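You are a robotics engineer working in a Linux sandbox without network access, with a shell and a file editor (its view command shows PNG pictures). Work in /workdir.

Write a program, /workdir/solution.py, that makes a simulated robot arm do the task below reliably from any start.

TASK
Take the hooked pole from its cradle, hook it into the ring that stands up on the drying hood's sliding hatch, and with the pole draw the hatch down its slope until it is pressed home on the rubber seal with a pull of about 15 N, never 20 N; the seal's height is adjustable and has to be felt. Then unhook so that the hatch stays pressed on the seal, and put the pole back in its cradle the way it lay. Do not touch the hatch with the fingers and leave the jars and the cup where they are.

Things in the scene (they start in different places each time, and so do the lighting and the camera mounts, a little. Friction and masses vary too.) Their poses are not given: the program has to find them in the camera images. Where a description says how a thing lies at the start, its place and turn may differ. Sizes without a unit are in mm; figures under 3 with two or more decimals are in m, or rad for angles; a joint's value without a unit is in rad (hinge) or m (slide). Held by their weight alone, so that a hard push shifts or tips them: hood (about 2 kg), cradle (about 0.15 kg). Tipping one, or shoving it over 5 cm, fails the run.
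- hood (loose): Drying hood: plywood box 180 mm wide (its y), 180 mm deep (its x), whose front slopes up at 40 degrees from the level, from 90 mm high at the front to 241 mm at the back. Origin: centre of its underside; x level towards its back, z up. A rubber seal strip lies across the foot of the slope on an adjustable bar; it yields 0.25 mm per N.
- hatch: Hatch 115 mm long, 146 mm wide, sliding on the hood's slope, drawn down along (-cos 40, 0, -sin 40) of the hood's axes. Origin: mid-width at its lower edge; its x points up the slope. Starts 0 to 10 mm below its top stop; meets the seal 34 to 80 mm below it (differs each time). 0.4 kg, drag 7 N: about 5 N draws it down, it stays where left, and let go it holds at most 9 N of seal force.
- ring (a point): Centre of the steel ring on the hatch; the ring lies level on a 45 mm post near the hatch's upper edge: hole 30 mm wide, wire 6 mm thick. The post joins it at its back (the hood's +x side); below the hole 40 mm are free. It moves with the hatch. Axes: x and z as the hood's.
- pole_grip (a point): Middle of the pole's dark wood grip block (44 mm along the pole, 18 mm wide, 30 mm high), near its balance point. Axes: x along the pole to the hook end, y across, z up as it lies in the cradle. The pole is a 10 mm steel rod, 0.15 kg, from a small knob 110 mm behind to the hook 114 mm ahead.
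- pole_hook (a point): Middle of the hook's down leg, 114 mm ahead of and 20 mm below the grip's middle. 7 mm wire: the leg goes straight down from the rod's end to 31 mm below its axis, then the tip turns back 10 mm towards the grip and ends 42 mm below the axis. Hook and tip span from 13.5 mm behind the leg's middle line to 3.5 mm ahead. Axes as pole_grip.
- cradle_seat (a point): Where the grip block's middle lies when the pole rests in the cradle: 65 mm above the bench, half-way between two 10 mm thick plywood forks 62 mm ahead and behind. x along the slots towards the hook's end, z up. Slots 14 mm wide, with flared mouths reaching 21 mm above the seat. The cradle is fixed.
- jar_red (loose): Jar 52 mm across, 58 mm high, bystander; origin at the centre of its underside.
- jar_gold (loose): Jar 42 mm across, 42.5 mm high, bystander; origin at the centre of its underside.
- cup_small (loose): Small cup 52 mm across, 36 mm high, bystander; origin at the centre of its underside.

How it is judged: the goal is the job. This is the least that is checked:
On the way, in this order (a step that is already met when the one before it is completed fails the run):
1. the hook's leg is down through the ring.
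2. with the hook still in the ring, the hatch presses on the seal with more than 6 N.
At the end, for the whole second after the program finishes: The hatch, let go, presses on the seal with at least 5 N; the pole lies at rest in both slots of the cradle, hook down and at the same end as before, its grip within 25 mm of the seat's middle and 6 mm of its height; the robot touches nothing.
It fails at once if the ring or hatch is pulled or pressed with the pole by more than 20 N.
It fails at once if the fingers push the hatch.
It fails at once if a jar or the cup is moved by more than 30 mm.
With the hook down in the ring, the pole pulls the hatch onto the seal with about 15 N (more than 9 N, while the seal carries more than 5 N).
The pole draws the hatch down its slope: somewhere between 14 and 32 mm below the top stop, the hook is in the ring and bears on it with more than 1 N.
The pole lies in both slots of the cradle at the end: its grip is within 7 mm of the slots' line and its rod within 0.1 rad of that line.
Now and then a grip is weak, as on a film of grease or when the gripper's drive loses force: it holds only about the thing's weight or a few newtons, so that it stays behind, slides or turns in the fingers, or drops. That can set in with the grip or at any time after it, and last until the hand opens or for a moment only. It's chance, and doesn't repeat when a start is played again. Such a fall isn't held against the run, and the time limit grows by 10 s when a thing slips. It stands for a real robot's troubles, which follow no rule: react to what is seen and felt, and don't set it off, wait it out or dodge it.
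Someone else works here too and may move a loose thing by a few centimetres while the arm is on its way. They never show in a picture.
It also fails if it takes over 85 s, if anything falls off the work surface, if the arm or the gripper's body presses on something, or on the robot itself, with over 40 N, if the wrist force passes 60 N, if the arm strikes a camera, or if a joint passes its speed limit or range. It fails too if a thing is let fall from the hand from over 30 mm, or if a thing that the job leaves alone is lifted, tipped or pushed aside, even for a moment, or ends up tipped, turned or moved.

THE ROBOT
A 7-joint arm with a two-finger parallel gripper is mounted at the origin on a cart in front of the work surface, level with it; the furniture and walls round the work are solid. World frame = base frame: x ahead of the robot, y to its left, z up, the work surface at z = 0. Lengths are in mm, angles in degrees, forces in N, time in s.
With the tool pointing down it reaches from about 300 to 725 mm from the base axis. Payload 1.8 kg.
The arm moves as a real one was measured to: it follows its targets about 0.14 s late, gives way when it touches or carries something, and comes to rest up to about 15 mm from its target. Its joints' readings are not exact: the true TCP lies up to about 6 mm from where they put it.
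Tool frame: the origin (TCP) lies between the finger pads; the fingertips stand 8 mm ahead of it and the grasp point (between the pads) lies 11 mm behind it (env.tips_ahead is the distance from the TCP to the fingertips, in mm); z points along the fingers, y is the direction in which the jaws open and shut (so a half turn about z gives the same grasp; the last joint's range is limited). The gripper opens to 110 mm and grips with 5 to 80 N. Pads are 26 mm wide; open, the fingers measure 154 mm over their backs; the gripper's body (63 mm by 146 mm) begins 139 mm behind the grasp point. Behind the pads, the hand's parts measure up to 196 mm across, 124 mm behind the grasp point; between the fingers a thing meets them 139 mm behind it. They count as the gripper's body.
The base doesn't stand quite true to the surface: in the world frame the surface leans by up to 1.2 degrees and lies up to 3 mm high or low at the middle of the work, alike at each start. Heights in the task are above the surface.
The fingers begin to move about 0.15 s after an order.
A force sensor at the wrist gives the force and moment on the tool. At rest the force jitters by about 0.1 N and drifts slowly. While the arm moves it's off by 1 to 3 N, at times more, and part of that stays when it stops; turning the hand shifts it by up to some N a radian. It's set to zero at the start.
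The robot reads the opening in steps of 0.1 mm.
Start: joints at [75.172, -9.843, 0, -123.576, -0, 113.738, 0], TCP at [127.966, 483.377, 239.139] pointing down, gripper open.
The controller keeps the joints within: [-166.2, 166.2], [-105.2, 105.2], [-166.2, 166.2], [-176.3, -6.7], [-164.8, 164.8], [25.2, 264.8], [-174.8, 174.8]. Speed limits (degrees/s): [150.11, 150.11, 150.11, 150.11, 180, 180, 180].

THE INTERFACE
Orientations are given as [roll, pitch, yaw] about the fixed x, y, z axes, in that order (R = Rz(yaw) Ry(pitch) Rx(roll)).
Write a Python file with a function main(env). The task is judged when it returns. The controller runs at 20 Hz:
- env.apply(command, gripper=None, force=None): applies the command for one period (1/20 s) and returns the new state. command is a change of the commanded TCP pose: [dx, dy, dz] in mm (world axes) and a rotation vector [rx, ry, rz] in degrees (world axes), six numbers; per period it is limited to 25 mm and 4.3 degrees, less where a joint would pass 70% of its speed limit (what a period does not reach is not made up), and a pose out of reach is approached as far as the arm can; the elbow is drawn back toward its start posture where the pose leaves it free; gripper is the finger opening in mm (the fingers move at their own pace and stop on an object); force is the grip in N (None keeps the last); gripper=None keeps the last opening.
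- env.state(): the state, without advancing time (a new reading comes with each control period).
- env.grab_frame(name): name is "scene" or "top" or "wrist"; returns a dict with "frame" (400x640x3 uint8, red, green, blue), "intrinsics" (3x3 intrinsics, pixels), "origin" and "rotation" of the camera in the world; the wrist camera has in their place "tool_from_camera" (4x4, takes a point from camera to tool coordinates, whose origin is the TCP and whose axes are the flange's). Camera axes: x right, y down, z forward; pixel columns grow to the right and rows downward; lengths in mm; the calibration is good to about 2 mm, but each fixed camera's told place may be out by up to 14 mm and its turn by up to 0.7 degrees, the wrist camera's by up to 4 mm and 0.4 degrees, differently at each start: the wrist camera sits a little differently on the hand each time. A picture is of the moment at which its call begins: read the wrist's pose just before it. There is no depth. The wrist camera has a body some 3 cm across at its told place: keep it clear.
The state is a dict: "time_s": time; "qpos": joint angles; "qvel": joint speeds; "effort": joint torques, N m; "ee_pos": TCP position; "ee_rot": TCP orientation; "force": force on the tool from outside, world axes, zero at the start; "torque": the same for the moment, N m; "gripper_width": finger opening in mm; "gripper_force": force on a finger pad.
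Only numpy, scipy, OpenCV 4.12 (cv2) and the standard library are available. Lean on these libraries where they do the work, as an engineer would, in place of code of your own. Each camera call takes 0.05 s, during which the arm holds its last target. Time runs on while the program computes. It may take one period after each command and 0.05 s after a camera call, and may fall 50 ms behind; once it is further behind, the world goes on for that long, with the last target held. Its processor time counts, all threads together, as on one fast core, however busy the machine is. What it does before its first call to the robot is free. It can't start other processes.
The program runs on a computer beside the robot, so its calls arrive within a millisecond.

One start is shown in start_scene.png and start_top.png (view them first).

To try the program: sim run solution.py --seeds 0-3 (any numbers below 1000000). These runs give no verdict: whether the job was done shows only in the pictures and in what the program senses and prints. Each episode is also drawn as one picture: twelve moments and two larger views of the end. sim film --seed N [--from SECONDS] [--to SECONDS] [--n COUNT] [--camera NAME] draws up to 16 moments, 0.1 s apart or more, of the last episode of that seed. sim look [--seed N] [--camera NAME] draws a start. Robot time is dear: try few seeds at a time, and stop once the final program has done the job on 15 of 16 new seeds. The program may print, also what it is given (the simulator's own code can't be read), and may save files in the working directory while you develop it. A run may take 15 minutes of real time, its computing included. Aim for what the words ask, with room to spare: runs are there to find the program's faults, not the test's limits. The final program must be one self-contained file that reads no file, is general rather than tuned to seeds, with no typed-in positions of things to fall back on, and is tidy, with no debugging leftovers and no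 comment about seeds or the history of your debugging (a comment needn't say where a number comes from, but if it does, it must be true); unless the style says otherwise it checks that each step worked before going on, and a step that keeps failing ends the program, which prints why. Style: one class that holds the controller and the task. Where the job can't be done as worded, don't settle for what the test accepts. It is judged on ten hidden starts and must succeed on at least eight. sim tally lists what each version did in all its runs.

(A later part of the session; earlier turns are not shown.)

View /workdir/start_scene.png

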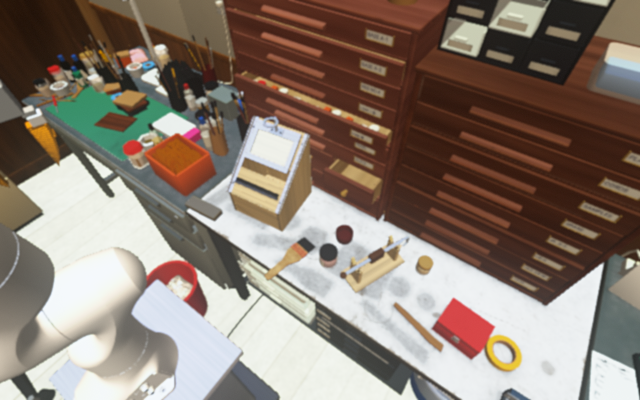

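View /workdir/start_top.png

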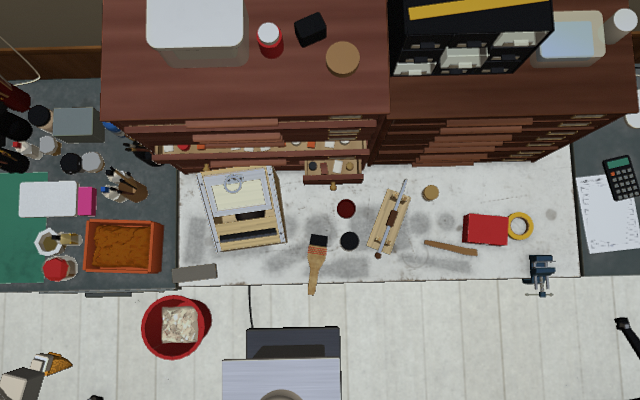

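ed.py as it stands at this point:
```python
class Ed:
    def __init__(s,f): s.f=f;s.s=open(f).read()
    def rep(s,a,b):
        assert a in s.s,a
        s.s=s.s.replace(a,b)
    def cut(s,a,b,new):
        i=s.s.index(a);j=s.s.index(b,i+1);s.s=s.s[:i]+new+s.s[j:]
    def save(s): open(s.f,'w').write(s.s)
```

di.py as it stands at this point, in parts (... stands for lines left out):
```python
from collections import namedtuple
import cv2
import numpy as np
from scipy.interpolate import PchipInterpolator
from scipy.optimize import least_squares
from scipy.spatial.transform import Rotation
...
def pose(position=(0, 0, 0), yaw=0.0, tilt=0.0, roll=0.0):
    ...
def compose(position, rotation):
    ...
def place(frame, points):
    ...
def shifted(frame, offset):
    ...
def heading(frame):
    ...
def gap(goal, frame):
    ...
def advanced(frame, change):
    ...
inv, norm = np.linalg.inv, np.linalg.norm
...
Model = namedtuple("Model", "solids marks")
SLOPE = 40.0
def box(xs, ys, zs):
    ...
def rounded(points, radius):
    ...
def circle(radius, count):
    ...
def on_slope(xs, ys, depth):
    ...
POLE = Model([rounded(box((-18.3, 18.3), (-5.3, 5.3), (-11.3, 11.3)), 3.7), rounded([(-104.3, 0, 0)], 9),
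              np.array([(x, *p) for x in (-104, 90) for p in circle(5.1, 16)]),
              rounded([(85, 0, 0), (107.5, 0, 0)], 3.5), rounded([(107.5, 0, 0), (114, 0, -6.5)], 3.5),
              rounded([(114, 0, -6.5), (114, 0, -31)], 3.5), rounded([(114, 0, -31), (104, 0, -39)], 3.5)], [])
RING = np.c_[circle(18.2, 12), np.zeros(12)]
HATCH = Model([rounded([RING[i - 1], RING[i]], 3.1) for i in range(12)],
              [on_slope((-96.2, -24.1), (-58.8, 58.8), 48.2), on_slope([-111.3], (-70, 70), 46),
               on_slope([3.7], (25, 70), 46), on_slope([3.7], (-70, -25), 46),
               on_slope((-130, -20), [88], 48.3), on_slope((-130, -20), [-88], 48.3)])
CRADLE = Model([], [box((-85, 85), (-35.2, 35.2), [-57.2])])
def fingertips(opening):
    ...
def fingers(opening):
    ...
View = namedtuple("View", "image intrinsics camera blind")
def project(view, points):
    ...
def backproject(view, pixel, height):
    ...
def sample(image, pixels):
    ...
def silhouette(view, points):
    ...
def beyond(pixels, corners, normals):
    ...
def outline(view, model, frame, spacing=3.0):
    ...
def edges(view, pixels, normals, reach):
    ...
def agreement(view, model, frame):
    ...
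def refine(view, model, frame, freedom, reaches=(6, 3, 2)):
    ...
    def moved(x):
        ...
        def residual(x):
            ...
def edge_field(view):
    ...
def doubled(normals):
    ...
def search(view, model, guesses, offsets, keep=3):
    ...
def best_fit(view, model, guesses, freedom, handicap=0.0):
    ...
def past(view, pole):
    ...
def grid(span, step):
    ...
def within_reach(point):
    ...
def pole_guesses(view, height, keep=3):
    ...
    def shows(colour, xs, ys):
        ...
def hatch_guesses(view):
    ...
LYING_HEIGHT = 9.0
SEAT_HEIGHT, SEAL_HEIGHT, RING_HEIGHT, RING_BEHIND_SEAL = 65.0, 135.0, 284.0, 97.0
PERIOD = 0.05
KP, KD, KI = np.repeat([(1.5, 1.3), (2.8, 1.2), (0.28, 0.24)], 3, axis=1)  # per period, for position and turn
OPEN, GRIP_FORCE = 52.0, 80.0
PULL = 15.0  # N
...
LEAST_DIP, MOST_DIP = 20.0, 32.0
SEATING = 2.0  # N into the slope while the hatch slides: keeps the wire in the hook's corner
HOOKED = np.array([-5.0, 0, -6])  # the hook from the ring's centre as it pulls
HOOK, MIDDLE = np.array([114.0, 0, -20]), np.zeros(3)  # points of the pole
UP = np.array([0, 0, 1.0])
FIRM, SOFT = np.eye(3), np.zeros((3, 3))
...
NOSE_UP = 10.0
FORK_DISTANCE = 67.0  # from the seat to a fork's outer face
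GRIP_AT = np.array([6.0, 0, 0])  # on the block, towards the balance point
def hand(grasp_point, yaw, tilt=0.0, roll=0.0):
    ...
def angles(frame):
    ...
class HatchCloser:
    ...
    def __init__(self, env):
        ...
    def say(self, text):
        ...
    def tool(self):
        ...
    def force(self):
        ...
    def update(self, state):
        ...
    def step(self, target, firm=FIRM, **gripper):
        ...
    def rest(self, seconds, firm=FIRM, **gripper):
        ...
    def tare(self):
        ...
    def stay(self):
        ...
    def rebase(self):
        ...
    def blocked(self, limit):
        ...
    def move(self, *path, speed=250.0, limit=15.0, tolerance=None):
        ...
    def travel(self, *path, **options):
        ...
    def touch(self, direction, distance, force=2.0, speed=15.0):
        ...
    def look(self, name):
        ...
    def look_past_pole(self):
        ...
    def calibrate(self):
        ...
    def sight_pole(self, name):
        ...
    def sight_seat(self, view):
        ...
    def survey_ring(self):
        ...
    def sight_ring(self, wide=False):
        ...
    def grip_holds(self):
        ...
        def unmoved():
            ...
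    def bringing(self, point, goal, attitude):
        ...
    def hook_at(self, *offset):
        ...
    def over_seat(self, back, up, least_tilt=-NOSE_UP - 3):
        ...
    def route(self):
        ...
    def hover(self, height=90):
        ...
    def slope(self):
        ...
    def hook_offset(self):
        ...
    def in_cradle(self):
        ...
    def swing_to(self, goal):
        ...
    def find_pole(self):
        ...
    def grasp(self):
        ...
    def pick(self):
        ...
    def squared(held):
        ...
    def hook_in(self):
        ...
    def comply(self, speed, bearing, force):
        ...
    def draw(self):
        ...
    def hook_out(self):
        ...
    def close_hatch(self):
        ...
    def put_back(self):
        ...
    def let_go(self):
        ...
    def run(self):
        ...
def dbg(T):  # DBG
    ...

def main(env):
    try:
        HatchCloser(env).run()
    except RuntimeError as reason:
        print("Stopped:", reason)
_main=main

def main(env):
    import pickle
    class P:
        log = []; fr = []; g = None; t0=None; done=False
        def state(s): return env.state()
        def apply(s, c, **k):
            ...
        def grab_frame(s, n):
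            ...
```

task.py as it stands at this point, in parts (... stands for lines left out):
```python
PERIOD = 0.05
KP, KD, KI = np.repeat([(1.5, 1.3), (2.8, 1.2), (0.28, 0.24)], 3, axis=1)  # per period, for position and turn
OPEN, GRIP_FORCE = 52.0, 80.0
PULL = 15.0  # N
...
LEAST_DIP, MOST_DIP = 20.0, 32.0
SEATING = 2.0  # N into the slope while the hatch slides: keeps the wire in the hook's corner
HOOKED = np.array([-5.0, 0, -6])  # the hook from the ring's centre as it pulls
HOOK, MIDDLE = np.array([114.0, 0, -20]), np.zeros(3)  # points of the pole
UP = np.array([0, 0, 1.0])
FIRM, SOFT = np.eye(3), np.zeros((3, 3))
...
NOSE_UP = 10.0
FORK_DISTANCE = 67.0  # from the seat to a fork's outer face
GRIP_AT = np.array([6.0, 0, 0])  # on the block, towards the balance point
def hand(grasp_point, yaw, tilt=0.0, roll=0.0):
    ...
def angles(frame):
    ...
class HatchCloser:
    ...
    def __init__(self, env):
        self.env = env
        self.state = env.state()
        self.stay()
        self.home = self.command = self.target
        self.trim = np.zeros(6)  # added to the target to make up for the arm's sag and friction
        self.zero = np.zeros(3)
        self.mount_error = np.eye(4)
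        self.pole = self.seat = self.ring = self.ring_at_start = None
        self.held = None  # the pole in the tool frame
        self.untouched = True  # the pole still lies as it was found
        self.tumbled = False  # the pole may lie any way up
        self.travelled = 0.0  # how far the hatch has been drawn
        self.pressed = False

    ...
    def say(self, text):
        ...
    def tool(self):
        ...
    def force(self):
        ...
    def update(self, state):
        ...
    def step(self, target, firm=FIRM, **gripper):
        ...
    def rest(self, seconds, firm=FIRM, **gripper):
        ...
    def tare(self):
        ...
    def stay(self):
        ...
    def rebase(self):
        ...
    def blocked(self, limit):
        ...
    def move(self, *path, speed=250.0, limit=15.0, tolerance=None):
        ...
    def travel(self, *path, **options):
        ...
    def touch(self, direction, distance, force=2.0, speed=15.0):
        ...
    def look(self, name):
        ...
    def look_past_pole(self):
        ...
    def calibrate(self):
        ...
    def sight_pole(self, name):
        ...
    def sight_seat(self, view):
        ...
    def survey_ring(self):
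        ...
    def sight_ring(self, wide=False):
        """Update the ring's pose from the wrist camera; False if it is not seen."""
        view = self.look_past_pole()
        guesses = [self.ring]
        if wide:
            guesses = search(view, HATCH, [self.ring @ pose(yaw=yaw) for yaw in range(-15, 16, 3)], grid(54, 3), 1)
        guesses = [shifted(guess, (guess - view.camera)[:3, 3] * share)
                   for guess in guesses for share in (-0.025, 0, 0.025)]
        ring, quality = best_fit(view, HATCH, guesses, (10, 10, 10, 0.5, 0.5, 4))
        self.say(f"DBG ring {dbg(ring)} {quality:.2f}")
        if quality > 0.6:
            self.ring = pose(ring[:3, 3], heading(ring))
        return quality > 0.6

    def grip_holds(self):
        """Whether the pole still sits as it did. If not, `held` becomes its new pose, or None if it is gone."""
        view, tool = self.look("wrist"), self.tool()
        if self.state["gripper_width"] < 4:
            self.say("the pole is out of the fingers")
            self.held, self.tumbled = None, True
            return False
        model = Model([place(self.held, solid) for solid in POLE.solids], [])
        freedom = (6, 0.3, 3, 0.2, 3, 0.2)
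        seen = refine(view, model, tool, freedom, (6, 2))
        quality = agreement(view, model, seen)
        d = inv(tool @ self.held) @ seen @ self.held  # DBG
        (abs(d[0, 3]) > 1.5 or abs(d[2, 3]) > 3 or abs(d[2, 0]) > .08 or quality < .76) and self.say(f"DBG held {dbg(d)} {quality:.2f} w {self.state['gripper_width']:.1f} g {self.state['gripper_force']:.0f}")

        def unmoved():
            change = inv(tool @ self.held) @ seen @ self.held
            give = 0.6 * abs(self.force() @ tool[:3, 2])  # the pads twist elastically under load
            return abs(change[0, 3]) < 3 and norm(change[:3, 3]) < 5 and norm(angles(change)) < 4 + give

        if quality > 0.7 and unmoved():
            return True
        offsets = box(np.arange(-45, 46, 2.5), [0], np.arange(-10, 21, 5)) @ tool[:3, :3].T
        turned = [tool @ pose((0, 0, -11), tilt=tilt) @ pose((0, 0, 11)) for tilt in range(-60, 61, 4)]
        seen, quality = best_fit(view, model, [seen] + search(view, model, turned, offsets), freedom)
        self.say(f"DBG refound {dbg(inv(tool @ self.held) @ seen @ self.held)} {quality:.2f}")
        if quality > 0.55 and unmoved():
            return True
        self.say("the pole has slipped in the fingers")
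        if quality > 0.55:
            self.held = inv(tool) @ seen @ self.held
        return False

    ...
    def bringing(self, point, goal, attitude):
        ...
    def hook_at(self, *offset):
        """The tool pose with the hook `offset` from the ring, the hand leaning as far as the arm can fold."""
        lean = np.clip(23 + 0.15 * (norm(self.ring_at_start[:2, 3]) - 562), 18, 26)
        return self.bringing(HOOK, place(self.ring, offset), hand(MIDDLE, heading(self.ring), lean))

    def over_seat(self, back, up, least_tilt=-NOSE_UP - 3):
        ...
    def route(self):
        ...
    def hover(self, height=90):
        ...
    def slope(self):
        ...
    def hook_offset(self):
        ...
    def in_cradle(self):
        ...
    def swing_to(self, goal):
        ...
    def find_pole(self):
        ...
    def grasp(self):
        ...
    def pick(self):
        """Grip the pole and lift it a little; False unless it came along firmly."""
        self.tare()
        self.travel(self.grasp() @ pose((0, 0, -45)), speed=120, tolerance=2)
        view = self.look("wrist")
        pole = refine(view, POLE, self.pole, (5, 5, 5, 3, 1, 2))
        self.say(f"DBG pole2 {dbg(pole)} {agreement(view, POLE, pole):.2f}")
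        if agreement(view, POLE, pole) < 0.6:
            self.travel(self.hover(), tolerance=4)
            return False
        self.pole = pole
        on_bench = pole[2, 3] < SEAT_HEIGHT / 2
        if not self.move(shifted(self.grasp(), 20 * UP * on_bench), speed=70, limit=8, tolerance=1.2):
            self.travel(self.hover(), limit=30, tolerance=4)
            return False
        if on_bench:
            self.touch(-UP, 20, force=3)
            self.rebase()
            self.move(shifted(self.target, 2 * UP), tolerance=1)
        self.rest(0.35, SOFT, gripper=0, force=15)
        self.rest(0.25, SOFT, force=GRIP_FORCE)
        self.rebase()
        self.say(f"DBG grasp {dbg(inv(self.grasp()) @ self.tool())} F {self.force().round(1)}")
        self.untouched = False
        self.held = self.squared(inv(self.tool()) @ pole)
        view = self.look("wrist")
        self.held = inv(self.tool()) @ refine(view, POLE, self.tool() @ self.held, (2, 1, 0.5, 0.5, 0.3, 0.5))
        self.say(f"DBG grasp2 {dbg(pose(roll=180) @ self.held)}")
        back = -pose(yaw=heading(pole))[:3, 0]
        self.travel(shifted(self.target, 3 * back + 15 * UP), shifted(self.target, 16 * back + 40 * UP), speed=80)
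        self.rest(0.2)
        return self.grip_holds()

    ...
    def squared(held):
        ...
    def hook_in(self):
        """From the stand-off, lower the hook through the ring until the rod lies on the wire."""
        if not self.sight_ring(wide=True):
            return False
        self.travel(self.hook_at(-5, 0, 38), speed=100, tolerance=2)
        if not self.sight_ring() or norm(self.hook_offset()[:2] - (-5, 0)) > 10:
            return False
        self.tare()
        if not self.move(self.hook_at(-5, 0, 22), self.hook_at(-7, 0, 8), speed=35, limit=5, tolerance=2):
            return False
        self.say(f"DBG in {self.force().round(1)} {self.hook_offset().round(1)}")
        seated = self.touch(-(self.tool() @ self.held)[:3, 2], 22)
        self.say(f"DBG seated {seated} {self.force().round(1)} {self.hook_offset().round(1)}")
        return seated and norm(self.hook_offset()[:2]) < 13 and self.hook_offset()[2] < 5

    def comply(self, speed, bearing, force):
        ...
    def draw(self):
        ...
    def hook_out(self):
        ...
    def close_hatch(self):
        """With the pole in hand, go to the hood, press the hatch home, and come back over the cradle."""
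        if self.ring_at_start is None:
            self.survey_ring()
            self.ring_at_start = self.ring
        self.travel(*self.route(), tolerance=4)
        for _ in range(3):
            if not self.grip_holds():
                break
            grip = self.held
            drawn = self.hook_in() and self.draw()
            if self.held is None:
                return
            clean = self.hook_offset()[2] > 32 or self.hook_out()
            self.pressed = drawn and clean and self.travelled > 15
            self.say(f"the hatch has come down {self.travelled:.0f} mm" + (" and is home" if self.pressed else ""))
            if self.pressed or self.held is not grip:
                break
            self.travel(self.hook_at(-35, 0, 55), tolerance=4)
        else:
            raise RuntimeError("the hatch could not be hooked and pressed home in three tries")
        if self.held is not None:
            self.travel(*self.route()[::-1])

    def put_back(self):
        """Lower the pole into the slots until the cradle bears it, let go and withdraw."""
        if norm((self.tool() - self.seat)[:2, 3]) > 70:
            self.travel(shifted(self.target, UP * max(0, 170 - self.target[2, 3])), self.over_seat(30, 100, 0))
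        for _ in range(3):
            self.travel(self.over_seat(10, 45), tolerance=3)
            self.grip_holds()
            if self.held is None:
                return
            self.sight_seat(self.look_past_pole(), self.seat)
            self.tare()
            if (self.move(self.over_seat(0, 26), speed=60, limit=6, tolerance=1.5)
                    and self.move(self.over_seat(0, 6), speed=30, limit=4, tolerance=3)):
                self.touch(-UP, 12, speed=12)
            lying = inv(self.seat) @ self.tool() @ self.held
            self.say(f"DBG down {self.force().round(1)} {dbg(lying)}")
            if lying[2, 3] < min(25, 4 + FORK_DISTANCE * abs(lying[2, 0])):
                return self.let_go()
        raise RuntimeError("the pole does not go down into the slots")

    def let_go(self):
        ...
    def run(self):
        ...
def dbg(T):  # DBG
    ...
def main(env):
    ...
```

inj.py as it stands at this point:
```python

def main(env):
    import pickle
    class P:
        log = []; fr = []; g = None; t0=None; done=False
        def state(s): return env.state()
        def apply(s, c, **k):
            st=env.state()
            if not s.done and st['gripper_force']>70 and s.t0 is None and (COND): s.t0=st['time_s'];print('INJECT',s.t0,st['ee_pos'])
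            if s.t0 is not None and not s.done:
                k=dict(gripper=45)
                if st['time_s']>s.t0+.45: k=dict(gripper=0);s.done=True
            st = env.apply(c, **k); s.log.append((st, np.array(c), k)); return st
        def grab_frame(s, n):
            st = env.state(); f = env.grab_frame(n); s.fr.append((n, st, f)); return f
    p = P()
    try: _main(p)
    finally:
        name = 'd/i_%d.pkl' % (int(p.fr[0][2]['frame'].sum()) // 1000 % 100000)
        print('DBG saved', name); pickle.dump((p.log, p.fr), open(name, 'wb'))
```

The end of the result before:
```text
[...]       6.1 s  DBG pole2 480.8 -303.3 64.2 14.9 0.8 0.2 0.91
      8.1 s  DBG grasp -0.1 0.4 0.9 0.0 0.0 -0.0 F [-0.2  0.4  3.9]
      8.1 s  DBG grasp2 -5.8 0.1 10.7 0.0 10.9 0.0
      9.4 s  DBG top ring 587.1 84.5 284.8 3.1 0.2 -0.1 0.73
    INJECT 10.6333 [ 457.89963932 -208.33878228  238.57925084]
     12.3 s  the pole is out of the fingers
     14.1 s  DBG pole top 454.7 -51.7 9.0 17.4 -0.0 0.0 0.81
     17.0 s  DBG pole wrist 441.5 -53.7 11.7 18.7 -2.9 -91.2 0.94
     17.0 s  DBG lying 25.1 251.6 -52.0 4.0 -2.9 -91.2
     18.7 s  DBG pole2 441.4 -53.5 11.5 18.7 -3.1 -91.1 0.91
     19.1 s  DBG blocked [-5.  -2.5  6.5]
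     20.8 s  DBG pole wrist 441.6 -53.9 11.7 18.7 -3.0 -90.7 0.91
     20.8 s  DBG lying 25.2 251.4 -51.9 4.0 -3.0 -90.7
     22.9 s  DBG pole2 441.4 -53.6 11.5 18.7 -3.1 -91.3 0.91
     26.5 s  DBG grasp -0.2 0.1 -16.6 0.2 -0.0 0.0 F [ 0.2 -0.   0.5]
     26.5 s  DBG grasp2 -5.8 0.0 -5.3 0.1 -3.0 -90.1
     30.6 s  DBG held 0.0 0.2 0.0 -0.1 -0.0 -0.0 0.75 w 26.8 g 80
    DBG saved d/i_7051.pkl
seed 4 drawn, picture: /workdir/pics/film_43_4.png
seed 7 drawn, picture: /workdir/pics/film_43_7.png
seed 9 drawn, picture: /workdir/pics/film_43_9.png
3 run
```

```bash
cd /workdir; sed -i 's/self.sight_seat(self.look_past_pole(), self.seat)/self.sight_seat(self.look_past_pole())/' task.py
cat > mk.sh <<'E'
(cat vis.py task.py; echo "_main=main"; sed "s/COND/$1/" inj.py) > di.py
E
sh mk.sh "st['ee_pos'][1]>-250 and st['ee_pos'][2]>150"; sim run di.py --seeds 4,7 > o.txt; cut -c1-140 o.txt
```

```text
seed 4: ran (66.76 s, 3.06 s of it while the program computed)
  peaks (forces smoothed over 0.04 s; joint_speed as a share of its limit): {'wrist_N': 13.12, 'joint_speed': 0.37}
  printed:
      0.0 s  DBG mount 0.7 0.8 2.5 -0.0 0.0 0.0 0.96
      0.1 s  DBG top ring 569.7 127.3 285.5 13.8 0.2 -0.0 0.87
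      0.2 s  DBG pole top 446.8 -319.1 65.0 -6.0 -0.0 0.1 1.00
      4.2 s  DBG pole wrist 459.5 -326.0 62.6 -4.8 0.1 0.8 0.95
      4.2 s  DBG seat 460.6 -326.0 61.9 -4.8 -0.1 0.1 0.93
      4.2 s  DBG lying 0.0 -0.1 0.0 0.1 0.1 0.8
      6.2 s  DBG pole2 459.7 -326.1 63.4 -4.8 0.3 0.7 0.94
      8.3 s  DBG grasp 0.1 0.1 0.9 0.0 0.0 -0.0 F [-0.5  1.6  3.3]
      8.3 s  DBG grasp2 -6.1 0.1 10.9 0.1 10.4 0.2
      9.6 s  DBG top ring 569.7 127.3 285.5 13.8 0.2 -0.0 0.85
    INJECT 10.7833 [ 452.34831982 -238.56729709  223.42587416]
     12.4 s  the pole is out of the fingers
     14.2 s  DBG pole top 466.6 -120.4 9.0 17.6 0.0 0.2 0.81
     16.8 s  DBG pole wrist 473.7 -127.4 14.4 18.2 5.9 30.8 0.75
     16.8 s  DBG lying -2.6 199.0 -48.2 23.1 5.9 30.8
     19.1 s  DBG pole2 473.2 -126.4 20.5 18.7 8.4 26.2 0.82
     23.9 s  DBG grasp 0.5 -0.7 -6.0 -0.1 -0.1 0.1 F [-0.5 -0.9 -0.4]
     23.9 s  DBG grasp2 -6.4 -0.7 4.3 -0.3 8.4 -0.0
     25.2 s  DBG held 0.4 -0.0 2.9 0.1 -1.6 -0.0 0.74 w 15.6 g 80
     27.9 s  DBG held -0.2 0.1 1.3 -0.0 0.4 0.0 0.74 w 15.6 g 80
     27.9 s  DBG seat 459.9 -325.9 61.9 -4.9 -0.2 0.1 0.93
     31.7 s  DBG down [-0.3  0.3  2.8] -0.1 -0.0 -4.9 -0.3 -0.0 -0.1
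     34.0 s  DBG pole wrist 462.3 -325.3 62.9 -4.1 0.1 1.1 0.98
     34.0 s  DBG seat 460.6 -325.9 62.2 -4.8 -0.1 0.1 0.96
     34.0 s  DBG lying 2.8 0.8 0.3 0.7 0.1 1.1
     36.3 s  DBG pole2 462.5 -325.5 63.5 -4.1 0.2 1.1 0.93
     38.3 s  DBG grasp 0.2 0.1 0.1 0.0 -0.0 -0.0 F [ 0.4 -0.1  0.1]
     38.3 s  DBG grasp2 -6.0 0.0 10.1 0.2 10.2 0.3
     42.4 s  DBG ring 578.7 127.1 279.7 15.0 -0.9 0.8 0.88
     44.0 s  DBG ring 574.5 127.2 284.1 14.3 0.6 -0.4 0.92
     45.8 s  DBG in [-0.   1.  -0.5] [-7.3  2.   7.5]
     47.0 s  DBG seated True [-2.6 -2.3  3.5] [ 1.7 -1.  -3.1]
     52.8 s  the pull stands at 14.6 N, 13.6 N of it along the slope
     53.8 s  DBG released [1.4 0.3 0.7] [-5. -0. -6.]
     53.9 s  DBG ring 538.4 118.6 251.6 14.5 0.4 -0.3 0.84
     55.6 s  DBG ring 538.3 118.2 251.7 14.4 0.5 -0.3 0.90
     55.6 s  DBG out True [0.2 0.1 0.2] -0.1
     55.6 s  the hatch has come down 54 mm and is home
     59.4 s  DBG seat 459.7 -326.1 61.9 -4.7 -0.1 0.1 0.93
     62.8 s  DBG down [-0.8  0.   4.2] -0.0 -0.4 2.1 0.2 -0.0 -0.0
     65.1 s  DBG pole wrist 459.1 -326.4 62.8 -4.6 0.1 -0.3 0.96
     65.1 s  DBG seat 460.3 -325.9 62.0 -4.9 -0.1 0.1 0.92
     65.1 s  DBG lying -0.3 -0.6 0.2 0.4 0.1 -0.3
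     65.1 s  done: the hatch is on its seal and the pole in its cradle
    DBG saved d/i_7272.pkl
seed 7: ran (79.79 s, 3.79 s of it while the program computed)
  peaks (forces smoothed over 0.04 s; joint_speed as a share of its limit): {'wrist_N': 13.62, 'joint_speed': 0.51}
  printed:
      0.0 s  DBG mount -0.5 -0.1 -1.8 -0.0 0.0 0.0 0.96
      0.1 s  DBG top ring 582.0 102.4 284.4 6.4 0.4 -0.1 0.78
      0.1 s  DBG pole top 450.9 -364.6 65.0 -13.3 0.0 0.1 0.99
      3.9 s  DBG pole wrist 448.8 -359.8 62.0 -13.1 -0.1 0.6 0.96
      3.9 s  DBG seat 451.8 -360.4 61.9 -13.3 -0.2 0.1 0.89
      3.9 s  DBG lying 0.0 -0.1 0.0 0.1 -0.1 0.6
      6.0 s  DBG pole2 449.2 -359.9 62.8 -13.1 0.1 0.5 0.91
      8.1 s  DBG grasp -0.1 0.2 1.1 -0.0 -0.0 0.0 F [-1.7  0.7  3. ]
      8.1 s  DBG grasp2 -5.4 0.1 11.2 0.2 10.2 0.0
      9.3 s  DBG top ring 581.8 102.4 284.3 6.5 0.5 -0.1 0.80
    INJECT 10.6 [ 444.04157336 -246.42458097  229.16707457]
     12.2 s  the pole is out of the fingers
     14.0 s  DBG pole top 477.9 -57.7 65.0 33.9 0.0 -0.0 0.78
     16.4 s  DBG pole wrist 476.4 -53.3 9.6 33.9 -4.1 -44.4 0.82
     16.4 s  DBG lying -43.6 304.5 -52.4 47.2 -4.1 -44.4
     18.9 s  DBG pole2 477.0 -52.4 10.3 34.0 -4.0 -45.5 0.76
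     24.7 s  DBG grasp 1.5 -1.6 -10.9 0.1 -0.2 0.0 F [-0.8 -0.1 -0.6]
     24.7 s  DBG grasp2 -6.2 0.1 1.8 0.2 -3.6 -90.2
     25.9 s  the pole is out of the fingers
     27.0 s  DBG pole wrist 472.7 -46.5 11.3 35.6 -3.5 -92.4 0.93
     27.0 s  DBG lying -48.8 310.3 -50.7 48.9 -3.5 -92.4
     28.9 s  DBG pole2 472.9 -46.1 11.4 35.6 -3.6 -92.1 0.92
     32.9 s  DBG grasp -0.1 -0.5 -16.3 -0.0 0.1 -0.0 F [-0.  -0.5 -1.1]
     32.9 s  DBG grasp2 -5.3 0.0 -4.5 -0.1 -3.1 -90.2
     37.4 s  DBG seat 450.9 -361.6 63.7 -13.0 0.3 1.0 0.69
     40.8 s  DBG down [-0.5 -0.4  3.6] 0.6 -0.4 0.7 -0.1 0.0 -45.1
     43.8 s  DBG pole wrist 448.8 -362.5 62.5 -13.5 -0.1 -44.1 0.94
     43.8 s  DBG seat 451.7 -361.2 61.6 -13.3 -0.1 0.1 0.95
     43.8 s  DBG lying 0.6 -1.9 0.5 -0.2 -0.1 -44.1
     47.6 s  DBG pole2 449.3 -362.6 62.9 -13.8 0.0 -44.2 0.93
     50.2 s  DBG grasp 1.0 0.4 0.3 -0.0 -0.1 -0.1 F [-0.3 -1.  -0.7]
     50.2 s  DBG grasp2 -6.9 0.2 10.2 0.0 10.0 0.0
     55.0 s  DBG ring 587.0 108.8 280.5 4.9 -1.1 0.3 0.90
     56.6 s  DBG ring 585.6 108.5 281.6 5.2 -0.4 0.6 0.85
     58.8 s  DBG in [-0.5  1.6 -0.1] [-7.2  2.   8.1]
     59.6 s  DBG seated True [-1.2 -0.2  2.4] [-1.5 -1.   0.1]
     65.5 s  the pull stands at 14.7 N, 13.7 N of it along the slope
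     66.5 s  DBG released [1.4 0.5 2.2] [-5.  0. -6.]
     66.6 s  DBG ring 552.5 107.1 259.9 4.7 0.4 -0.3 0.81
     68.3 s  DBG ring 552.4 106.8 260.1 4.7 0.5 -0.4 0.87
     68.3 s  DBG out True [-0.2  0.4 -0.5] 0.0
     68.3 s  the hatch has come down 44 mm and is home
     72.1 s  DBG seat 450.8 -361.1 61.3 -13.4 -0.1 0.1 0.95
     75.5 s  DBG down [-0.1  1.   4.7] -0.1 0.0 0.6 0.0 -0.0 0.0
     77.8 s  DBG pole wrist 448.0 -360.8 62.3 -13.5 -0.0 0.0 0.94
     77.8 s  DBG seat 452.0 -361.5 61.7 -13.6 -0.3 0.1 0.94
     77.8 s  DBG lying -0.6 -0.3 0.2 0.1 -0.0 0.0
     77.8 s  done: the hatch is on its seal and the pole in its cradle
    DBG saved d/i_98665.pkl
seed 4 drawn, picture: /workdir/pics/film_45_4.png
seed 7 drawn, picture: /workdir/pics/film_45_7.png
2 run
```

View /workdir/pics/film_45_7.png

```bash
cd /workdir; python3 - <<'E'
s=open('inj.py').read()
s=s.replace("""                k=dict(gripper=45)
                if st['time_s']>s.t0+.45: k=dict(gripper=0);s.done=True
""","""                if k.get('gripper'): s.done=True
                else: k=dict(gripper=WID,force=5)
""")
open('inj2.py','w').write(s)
E
mk2(){ (cat vis.py task.py; echo "_main=main"; sed "s/COND/$1/;s/WID/$2/" inj2.py) > di.py; }
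mk2 "st['time_s']>19.5" 0; sim run di.py --seeds 8 > o.txt;  mk2 "st['time_s']>19.0" 17.8; sim run di.py --seeds 10 >> o.txt; mk2 "st['time_s']>10.2" 17.9; sim run di.py --seeds 11 >> o.txt; grep -vE "DBG (mount|top|pole2|grasp|lying|pole top)" o.txt | cut -c1-140
```

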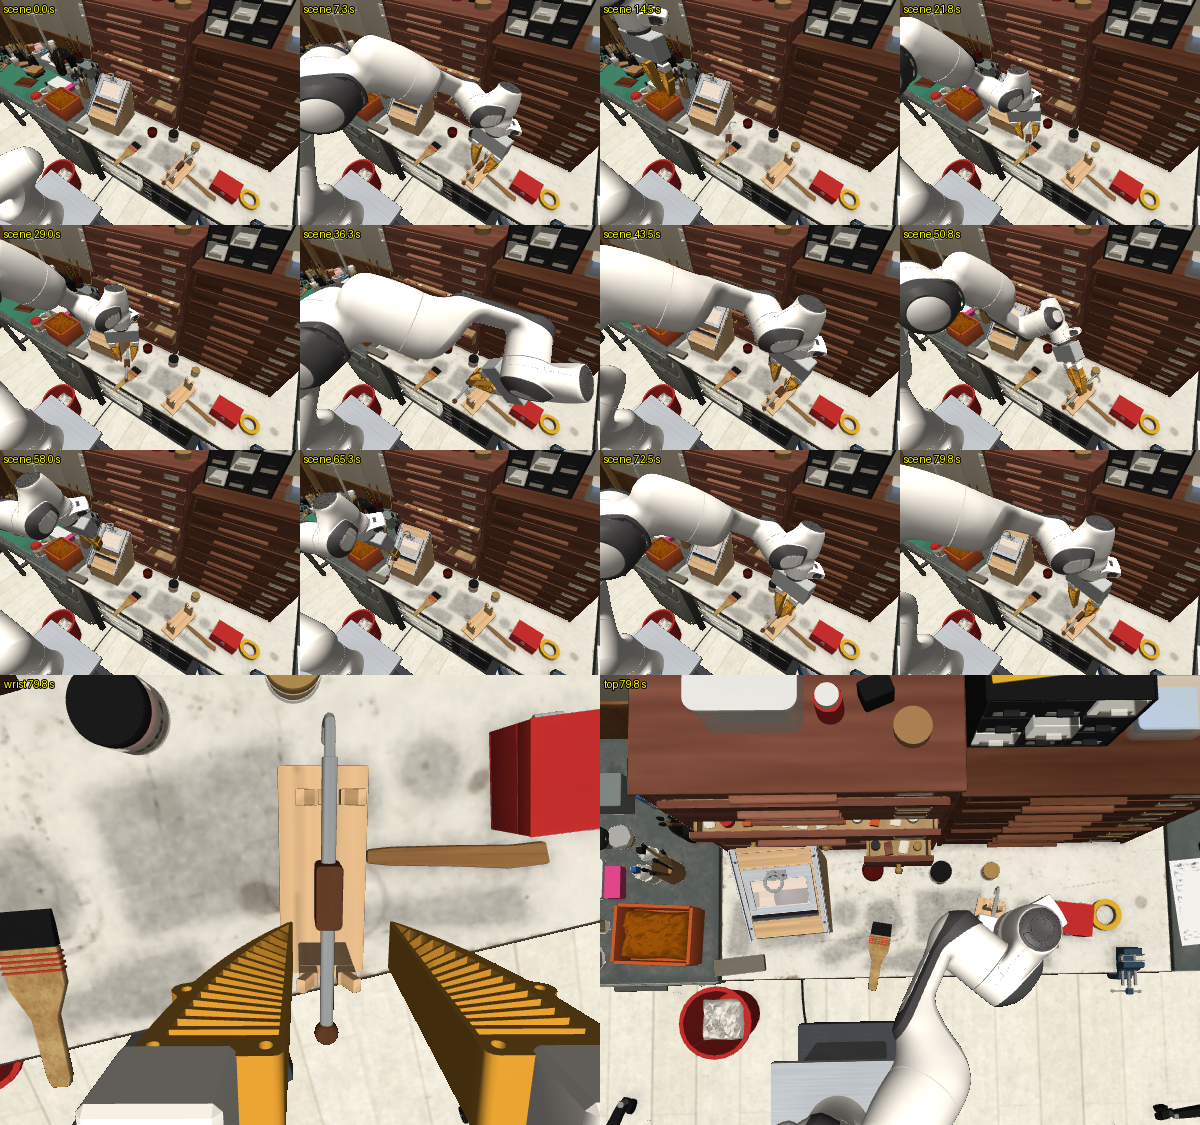

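```text
seed 8: ran (61.72 s, 2.02 s of it while the program computed)
  peaks (forces smoothed over 0.04 s; joint_speed as a share of its limit): {'wrist_N': 12.86, 'joint_speed': 0.44}
  printed:
      4.0 s  DBG pole wrist 472.7 -337.9 62.4 3.9 0.2 0.4 0.97
      4.0 s  DBG seat 476.2 -337.7 62.1 4.0 -0.0 -0.0 0.99
     11.8 s  DBG ring 577.3 113.7 286.5 10.9 0.4 -0.5 0.86
     13.4 s  DBG ring 577.1 114.2 286.6 10.9 0.6 -0.4 0.91
     15.5 s  DBG in [0.  1.2 0.4] [-7.1  1.8  7.8]
     16.6 s  DBG seated True [-1.9  0.5  1.8] [ 1.  1. -2.]
    INJECT 19.5417 [454.12725128  90.27724767 197.93656791]
     20.8 s  DBG held 0.9 -0.1 -2.0 -0.0 6.5 0.0 0.81 w 17.7 g 5
     20.8 s  DBG refound 1.3 -0.3 -4.7 0.2 9.6 0.0 0.85
     20.8 s  the pole has slipped in the fingers
     21.5 s  DBG released [ 0.9 -0.3  0.8] [-5. -0. -6.]
     21.5 s  DBG ring 533.9 105.9 258.4 11.1 0.5 -0.4 0.95
     23.3 s  DBG ring 536.2 105.8 254.4 11.3 -0.1 0.3 0.82
     23.3 s  DBG out True [ 0.3 -0.2 -0.1] -0.8
     23.3 s  the hatch has come down 56 mm
     26.6 s  DBG held 1.6 0.1 2.6 -0.1 -0.3 -0.0 0.92 w 17.7 g 5
     26.7 s  DBG seat 474.6 -338.3 61.9 4.0 0.0 0.1 0.96
     30.0 s  DBG down [ 0.2 -0.8  2.1] 0.1 -0.3 3.2 0.1 7.2 0.0
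     32.2 s  DBG pole wrist 474.4 -338.4 62.8 3.9 0.2 -0.3 0.96
     32.2 s  DBG seat 476.9 -337.8 62.5 3.9 -0.3 0.1 0.95
     40.4 s  DBG ring 536.7 104.6 253.8 11.3 -0.4 0.4 0.84
     41.8 s  DBG ring 537.0 104.7 254.0 11.5 -0.7 0.7 0.93
     43.7 s  DBG in [ 0.  -0.4  0.5] [-6.6 -0.6  9. ]
     44.5 s  DBG seated True [-2.3 -1.   2.4] [-1.3 -1.   1.7]
     47.6 s  the pull stands at 14.3 N, 13.2 N of it along the slope
     48.6 s  DBG released [ 0.9 -0.1  0.3] [-5. -0. -6.]
     48.7 s  DBG ring 533.3 105.2 256.9 11.0 0.4 -0.3 0.81
     50.4 s  DBG ring 535.5 105.0 253.6 11.4 -0.2 0.5 0.88
     50.4 s  DBG out True [0.2 0.1 0.5] -0.5
     50.4 s  the hatch has come down 62 mm and is home
     54.2 s  DBG seat 474.6 -338.1 61.7 4.0 0.1 0.1 0.91
     57.7 s  DBG down [-0.4 -0.5  3.7] 0.2 -0.1 2.1 -0.0 0.0 -0.1
     60.0 s  DBG pole wrist 472.9 -338.9 62.9 3.8 0.3 -0.1 0.94
     60.0 s  DBG seat 476.8 -337.7 62.8 3.9 -0.2 0.0 0.94
     60.0 s  done: the hatch is on its seal and the pole in its cradle
    DBG saved d/i_99473.pkl
seed 8 drawn, picture: /workdir/pics/film_46_8.png
1 run
seed 10: ran (63.51 s, 1.86 s of it while the program computed)
  peaks (forces smoothed over 0.04 s; joint_speed as a share of its limit): {'wrist_N': 13.35, 'joint_speed': 0.4}
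  printed:
      3.9 s  DBG pole wrist 469.0 -306.5 63.0 -20.5 -0.1 0.6 0.93
      3.9 s  DBG seat 464.8 -304.0 63.6 -20.4 -0.3 0.1 0.86
     12.1 s  DBG ring 582.7 166.1 282.0 11.1 -1.2 0.9 0.91
     14.7 s  DBG ring 578.7 166.3 287.2 10.5 0.5 -0.1 0.92
     16.5 s  DBG in [-0.3  1.3  0. ] [-7.1  1.6  8.1]
     17.6 s  DBG seated True [-2.5  0.2  2.2] [ 0.5  0.7 -3.2]
    INJECT 19.075 [474.6408422  148.13646475 216.87669915]
     19.9 s  DBG held 0.7 -0.0 -0.2 -0.0 4.6 0.0 0.91 w 17.9 g 2
     20.2 s  DBG held 0.9 -0.1 -0.7 -0.0 5.4 0.0 0.88 w 17.9 g 2
     20.2 s  DBG refound 0.9 -0.0 -0.8 -0.0 5.6 0.0 0.88
     20.2 s  the pole has slipped in the fingers
     20.9 s  DBG released [ 1.  -0.2  0.6] [-5. -0. -6.]
     20.9 s  DBG ring 555.6 162.3 266.5 10.6 0.4 -0.1 0.86
     22.6 s  DBG ring 552.8 162.2 270.8 10.9 1.4 0.5 0.88
     22.6 s  DBG out True [-0.5 -0.2  0.1] 0.7
     22.6 s  the hatch has come down 34 mm
     26.4 s  DBG seat 463.2 -303.4 62.8 -20.4 -0.1 0.0 0.93
     29.8 s  DBG down [-0.8  0.6  5.4] 0.2 -0.1 0.2 0.1 2.9 0.0
     32.2 s  DBG pole wrist 469.8 -305.6 63.4 -20.3 -0.0 -0.2 0.94
     32.2 s  DBG seat 463.0 -303.1 63.0 -20.2 -0.2 0.0 0.84
     40.3 s  DBG ring 555.3 161.7 267.2 11.3 0.4 1.3 0.88
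     42.9 s  DBG ring 552.7 162.0 270.9 10.9 1.4 0.4 0.89
     44.7 s  DBG in [-0.4  0.5 -0. ] [-7.3  1.3  7.7]
     46.1 s  DBG seated True [-3.6 -0.6  2.2] [ 3.7  0.7 -6.8]
     49.6 s  the pull stands at 14.6 N, 13.7 N of it along the slope
     50.7 s  DBG released [1.1 0.2 0.8] [-5.  0. -6.]
     50.8 s  DBG ring 551.5 161.5 263.2 10.6 0.5 -0.1 0.86
     52.5 s  DBG ring 554.2 161.5 259.2 11.0 -0.4 0.8 0.88
     52.5 s  DBG out True [ 0.1 -0.1 -0.2] -0.5
     52.5 s  the hatch has come down 45 mm and is home
     56.0 s  DBG seat 463.1 -303.5 62.7 -20.4 -0.1 0.0 0.88
     59.5 s  DBG down [-0.2  0.1  3.5] -0.3 0.4 1.9 0.0 -0.1 0.0
     61.8 s  DBG pole wrist 469.2 -305.3 63.3 -20.4 -0.1 0.1 0.95
     61.8 s  DBG seat 463.0 -303.0 63.7 -20.3 -0.1 -0.0 0.81
     61.8 s  done: the hatch is on its seal and the pole in its cradle
    DBG saved d/i_91492.pkl
seed 10 drawn, picture: /workdir/pics/film_47_10.png
1 run
seed 11: ran (60.75 s, 1.9 s of it while the program computed)
  peaks (forces smoothed over 0.04 s; joint_speed as a share of its limit): {'wrist_N': 13.92, 'joint_speed': 0.55}
  printed:
      3.9 s  DBG pole wrist 487.0 -254.6 63.2 -16.5 -0.1 0.2 0.93
      3.9 s  DBG seat 481.0 -252.7 63.4 -16.6 0.1 -0.0 0.97
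    INJECT 10.225 [ 468.18695848 -251.41095766  134.65333497]
     12.3 s  DBG ring 571.4 100.7 283.4 0.2 0.2 -0.3 0.79
     13.8 s  DBG ring 571.6 101.0 284.3 0.8 0.8 -0.1 0.82
     15.6 s  DBG in [0.3 0.5 0.2] [-7.6 -0.1  7.2]
     17.2 s  DBG seated False [-0.2 -0.6  0.2] [  5.3  -0.5 -10.9]
     17.2 s  DBG released [ 0.  -0.6  0.3] [  5.3  -0.5 -10.9]
     17.2 s  DBG held -0.3 -0.1 -1.2 -0.1 4.9 0.0 0.88 w 17.9 g 1
     17.2 s  DBG refound -1.0 -0.2 -3.2 0.1 6.9 0.0 0.89
     17.2 s  the pole has slipped in the fingers
     17.4 s  DBG ring 572.0 101.8 282.8 0.7 0.5 -0.2 0.82
     19.2 s  DBG ring 571.3 101.4 284.1 0.9 0.8 -0.1 0.82
     19.2 s  DBG out True [ 0.4 -0.1  0.6] 0.3
     19.2 s  the hatch has come down 0 mm
     22.5 s  DBG seat 480.9 -253.2 63.4 -16.4 0.1 -0.0 0.93
     26.1 s  DBG down [-0.3  0.1  4.4] 0.2 0.0 -1.2 0.1 4.2 0.0
     28.4 s  DBG pole wrist 487.6 -255.6 63.6 -16.5 -0.0 -0.2 0.91
     28.4 s  DBG seat 480.7 -252.8 63.4 -16.6 -0.0 -0.0 0.90
     36.0 s  DBG ring 571.4 100.8 283.7 0.6 0.5 -0.2 0.75
     37.2 s  DBG ring 571.6 100.7 284.2 0.9 0.7 -0.1 0.81
     39.0 s  DBG in [ 0.5 -0.9 -0.4] [-7.2 -1.2  7.6]
     40.2 s  DBG seated True [-2.2  0.7  2.4] [ 1.6  0.8 -4.3]
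     46.8 s  the pull stands at 15.1 N, 14.1 N of it along the slope
     47.8 s  DBG released [1.2 0.3 0.8] [-5. -0. -6.]
     47.9 s  DBG ring 524.3 101.2 241.8 0.6 0.5 -0.3 0.84
     49.7 s  DBG ring 524.0 100.8 243.5 0.8 0.8 -0.2 0.82
     49.7 s  DBG out True [-0.7 -0.5 -0.2] 0.8
     49.7 s  the hatch has come down 68 mm and is home
     53.5 s  DBG seat 481.2 -252.6 63.3 -16.4 0.1 0.0 0.94
     56.8 s  DBG down [1.3 0.4 4.1] 0.4 0.2 2.4 -0.1 0.0 0.0
     59.1 s  DBG pole wrist 487.5 -255.1 63.7 -16.5 0.0 0.2 0.93
     59.1 s  DBG seat 481.1 -253.0 63.3 -16.6 -0.0 -0.0 0.91
     59.1 s  done: the hatch is on its seal and the pole in its cradle
    DBG saved d/i_1110.pkl
seed 11 drawn, picture: /workdir/pics/film_48_11.png
1 run
```

```bash
cd /workdir; python3 - <<'E'
from ed import *
e=Ed('task.py')
e.rep("self.ring = self.ring_at_start = None","self.ring = None")
e.rep('''        lean = np.clip(23 + 0.15 * (norm(self.ring_at_start[:2, 3]) - 562), 18, 26)
''','''        reach = norm(self.ring[:2, 3]) + self.travelled * np.cos(np.radians(SLOPE))
        lean = np.interp(reach, (540, 590), (18, 26))
''')
e.rep('''        if self.ring_at_start is None:
            self.survey_ring()
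            self.ring_at_start = self.ring
''','')
e.rep("grid(54, 3)","grid(66, 3)")
e.rep("[:3, 2], 22)","[:3, 2], 25)");e.rep("self.hook_offset()[2] < 5","self.hook_offset()[2] < 7")
e.rep("            grip = self.held\n","");e.rep("self.held is not grip","self.slipped")
e.rep('''        self.say("the pole has slipped in the fingers")
''','''        self.say("the pole has slipped in the fingers")
        self.slipped = True
''')
e.rep("        self.untouched = False\n","        self.untouched = self.slipped = False\n")
e.rep("        self.untouched = True ","        self.slipped = False  # it has moved in the fingers since they closed\n        self.untouched = True ")
e.rep('''            self.say(f"the hatch has come down {self.travelled:.0f} mm" + (" and is home" if self.pressed else ""))
''','''            self.say(f"the hatch is {'home' if self.pressed else 'not home yet'}, drawn {self.travelled:.0f} mm")
''')
e.save()
E
cat vis.py task.py > p3.py; cat >> p3.py <<'E'

class T(HatchCloser):
    def gapm(self,view,tag):
        H=refine(view,HATCH,self.ring,(10,10,10,.5,.5,3),(10,6,3,2))
        u=np.arange(-150,-100,.1);ys=np.r_[-62:-40,40:62]
        P=place(H@pose(tilt=40),np.stack(np.broadcast_arrays(u[None],ys[:,None],-46.),-1))
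        pr=sample(view.image,project(view,P)).mean(0).mean(1);g=np.gradient(pr)
        def pk(s,lo,hi):
            k=(u>lo)&(u<hi);x=s*g*k;i=x.argmax();w=np.maximum(x[max(0,i-12):i+13],0)**2;return (u[max(0,i-12):i+13]*w).sum()/w.sum()
        a=pk(1,-116,-107);b=pk(-1,-150,-121)
        print('GAP',tag,'%.1f'%self.state['time_s'],(self.slope()@self.force()).round(1),'%.2f'%(a-b))
    def grip_holds(self):
        if self.travelled>35: self.gapm(self.look_past_pole(),'')
        return super().grip_holds()
    def hook_out(self):
        r=super().hook_out()
        for i in range(5): self.rest(2.5);self.gapm(self.look_past_pole(),'after')
        raise RuntimeError
def main(env):
    try: T(env).run()
    except RuntimeError: pass
E
sim run p3.py --seeds 8,21 | grep -E "GAP|peaks|rror|stands"
```

```text
  peaks (forces smoothed over 0.04 s; joint_speed as a share of its limit): {'wrist_N': 13.13, 'joint_speed': 0.44}
    GAP  36.5 [5.1 0.2 2. ] 21.35
    GAP  36.8 [5.5 0.5 1.8] 18.75
    GAP  37.2 [8.3 0.4 1.3] 16.97
    GAP  37.5 [10.2  0.1  2. ] 16.62
    GAP  37.9 [11.3  0.   3.2] 16.12
    GAP  38.2 [12.3  0.4  3.3] 16.01
    GAP  38.6 [13.4  0.2  3.2] 15.86
    GAP  38.9 [13.4 -0.2  5.1] 15.63
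    GAP  39.3 [13.   0.   6.2] 15.60
     39.5 s  the pull stands at 14.4 N, 13.0 N of it along the slope
    GAP  40.4 [1.3 0.2 2. ] 15.58
    GAP  42.2 [-0.1  0.4  0.5] 15.51
    GAP after 44.8 [0.3 0.1 0.5] 15.46
    GAP after 47.4 [0.3 0.  0.1] 15.34
    GAP after 49.9 [0.3 0.2 0.4] 15.69
    GAP after 52.5 [0.3 0.2 0.2] 15.65
    GAP after 55.0 [0.3 0.2 0.4] 15.29
  peaks (forces smoothed over 0.04 s; joint_speed as a share of its limit): {'wrist_N': 13.56, 'joint_speed': 0.43}
    GAP  20.5 [ 4.9 -0.1  1.9] 35.10
    GAP  20.9 [4.8 0.2 2.4] 37.84
    GAP  21.2 [ 5.2 -0.1  2.3] 32.59
    GAP  21.6 [ 4.8 -0.3  2.8] 22.92
    GAP  21.9 [5.2 0.3 1.9] 20.56
    GAP  22.3 [ 6.6 -0.5  0.9] 17.74
    GAP  22.6 [ 9.4 -0.4  2.2] 17.07
    GAP  23.0 [11.1 -0.9  3.6] 16.43
    GAP  23.3 [12.  -0.4  4.3] 16.21
    GAP  23.7 [12.5 -0.3  4. ] 16.20
    GAP  24.0 [13.9  0.   4. ] 15.73
    GAP  24.4 [13.2  0.1  4. ] 15.85
    GAP  24.7 [13.3 -0.   4.9] 15.81
    GAP  25.1 [13.5 -0.2  5. ] 15.77
    GAP  25.4 [13.7 -0.2  5. ] 15.58
     25.6 s  the pull stands at 14.5 N, 13.6 N of it along the slope
    GAP  26.7 [1.2 0.4 0.5] 15.83
    GAP  28.4 [-0.3  0.3 -0.4] 15.47
    GAP after 31.1 [-0.4  0.2 -0.6] 15.53
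    GAP after 33.6 [-0.2  0.2 -0.3] 15.32
    GAP after 36.2 [-0.2  0.2 -0.5] 15.80
    GAP after 38.7 [-0.2  0.2 -0.5] 15.52
    GAP after 41.3 [-0.2  0.  -0.4] 15.52
```

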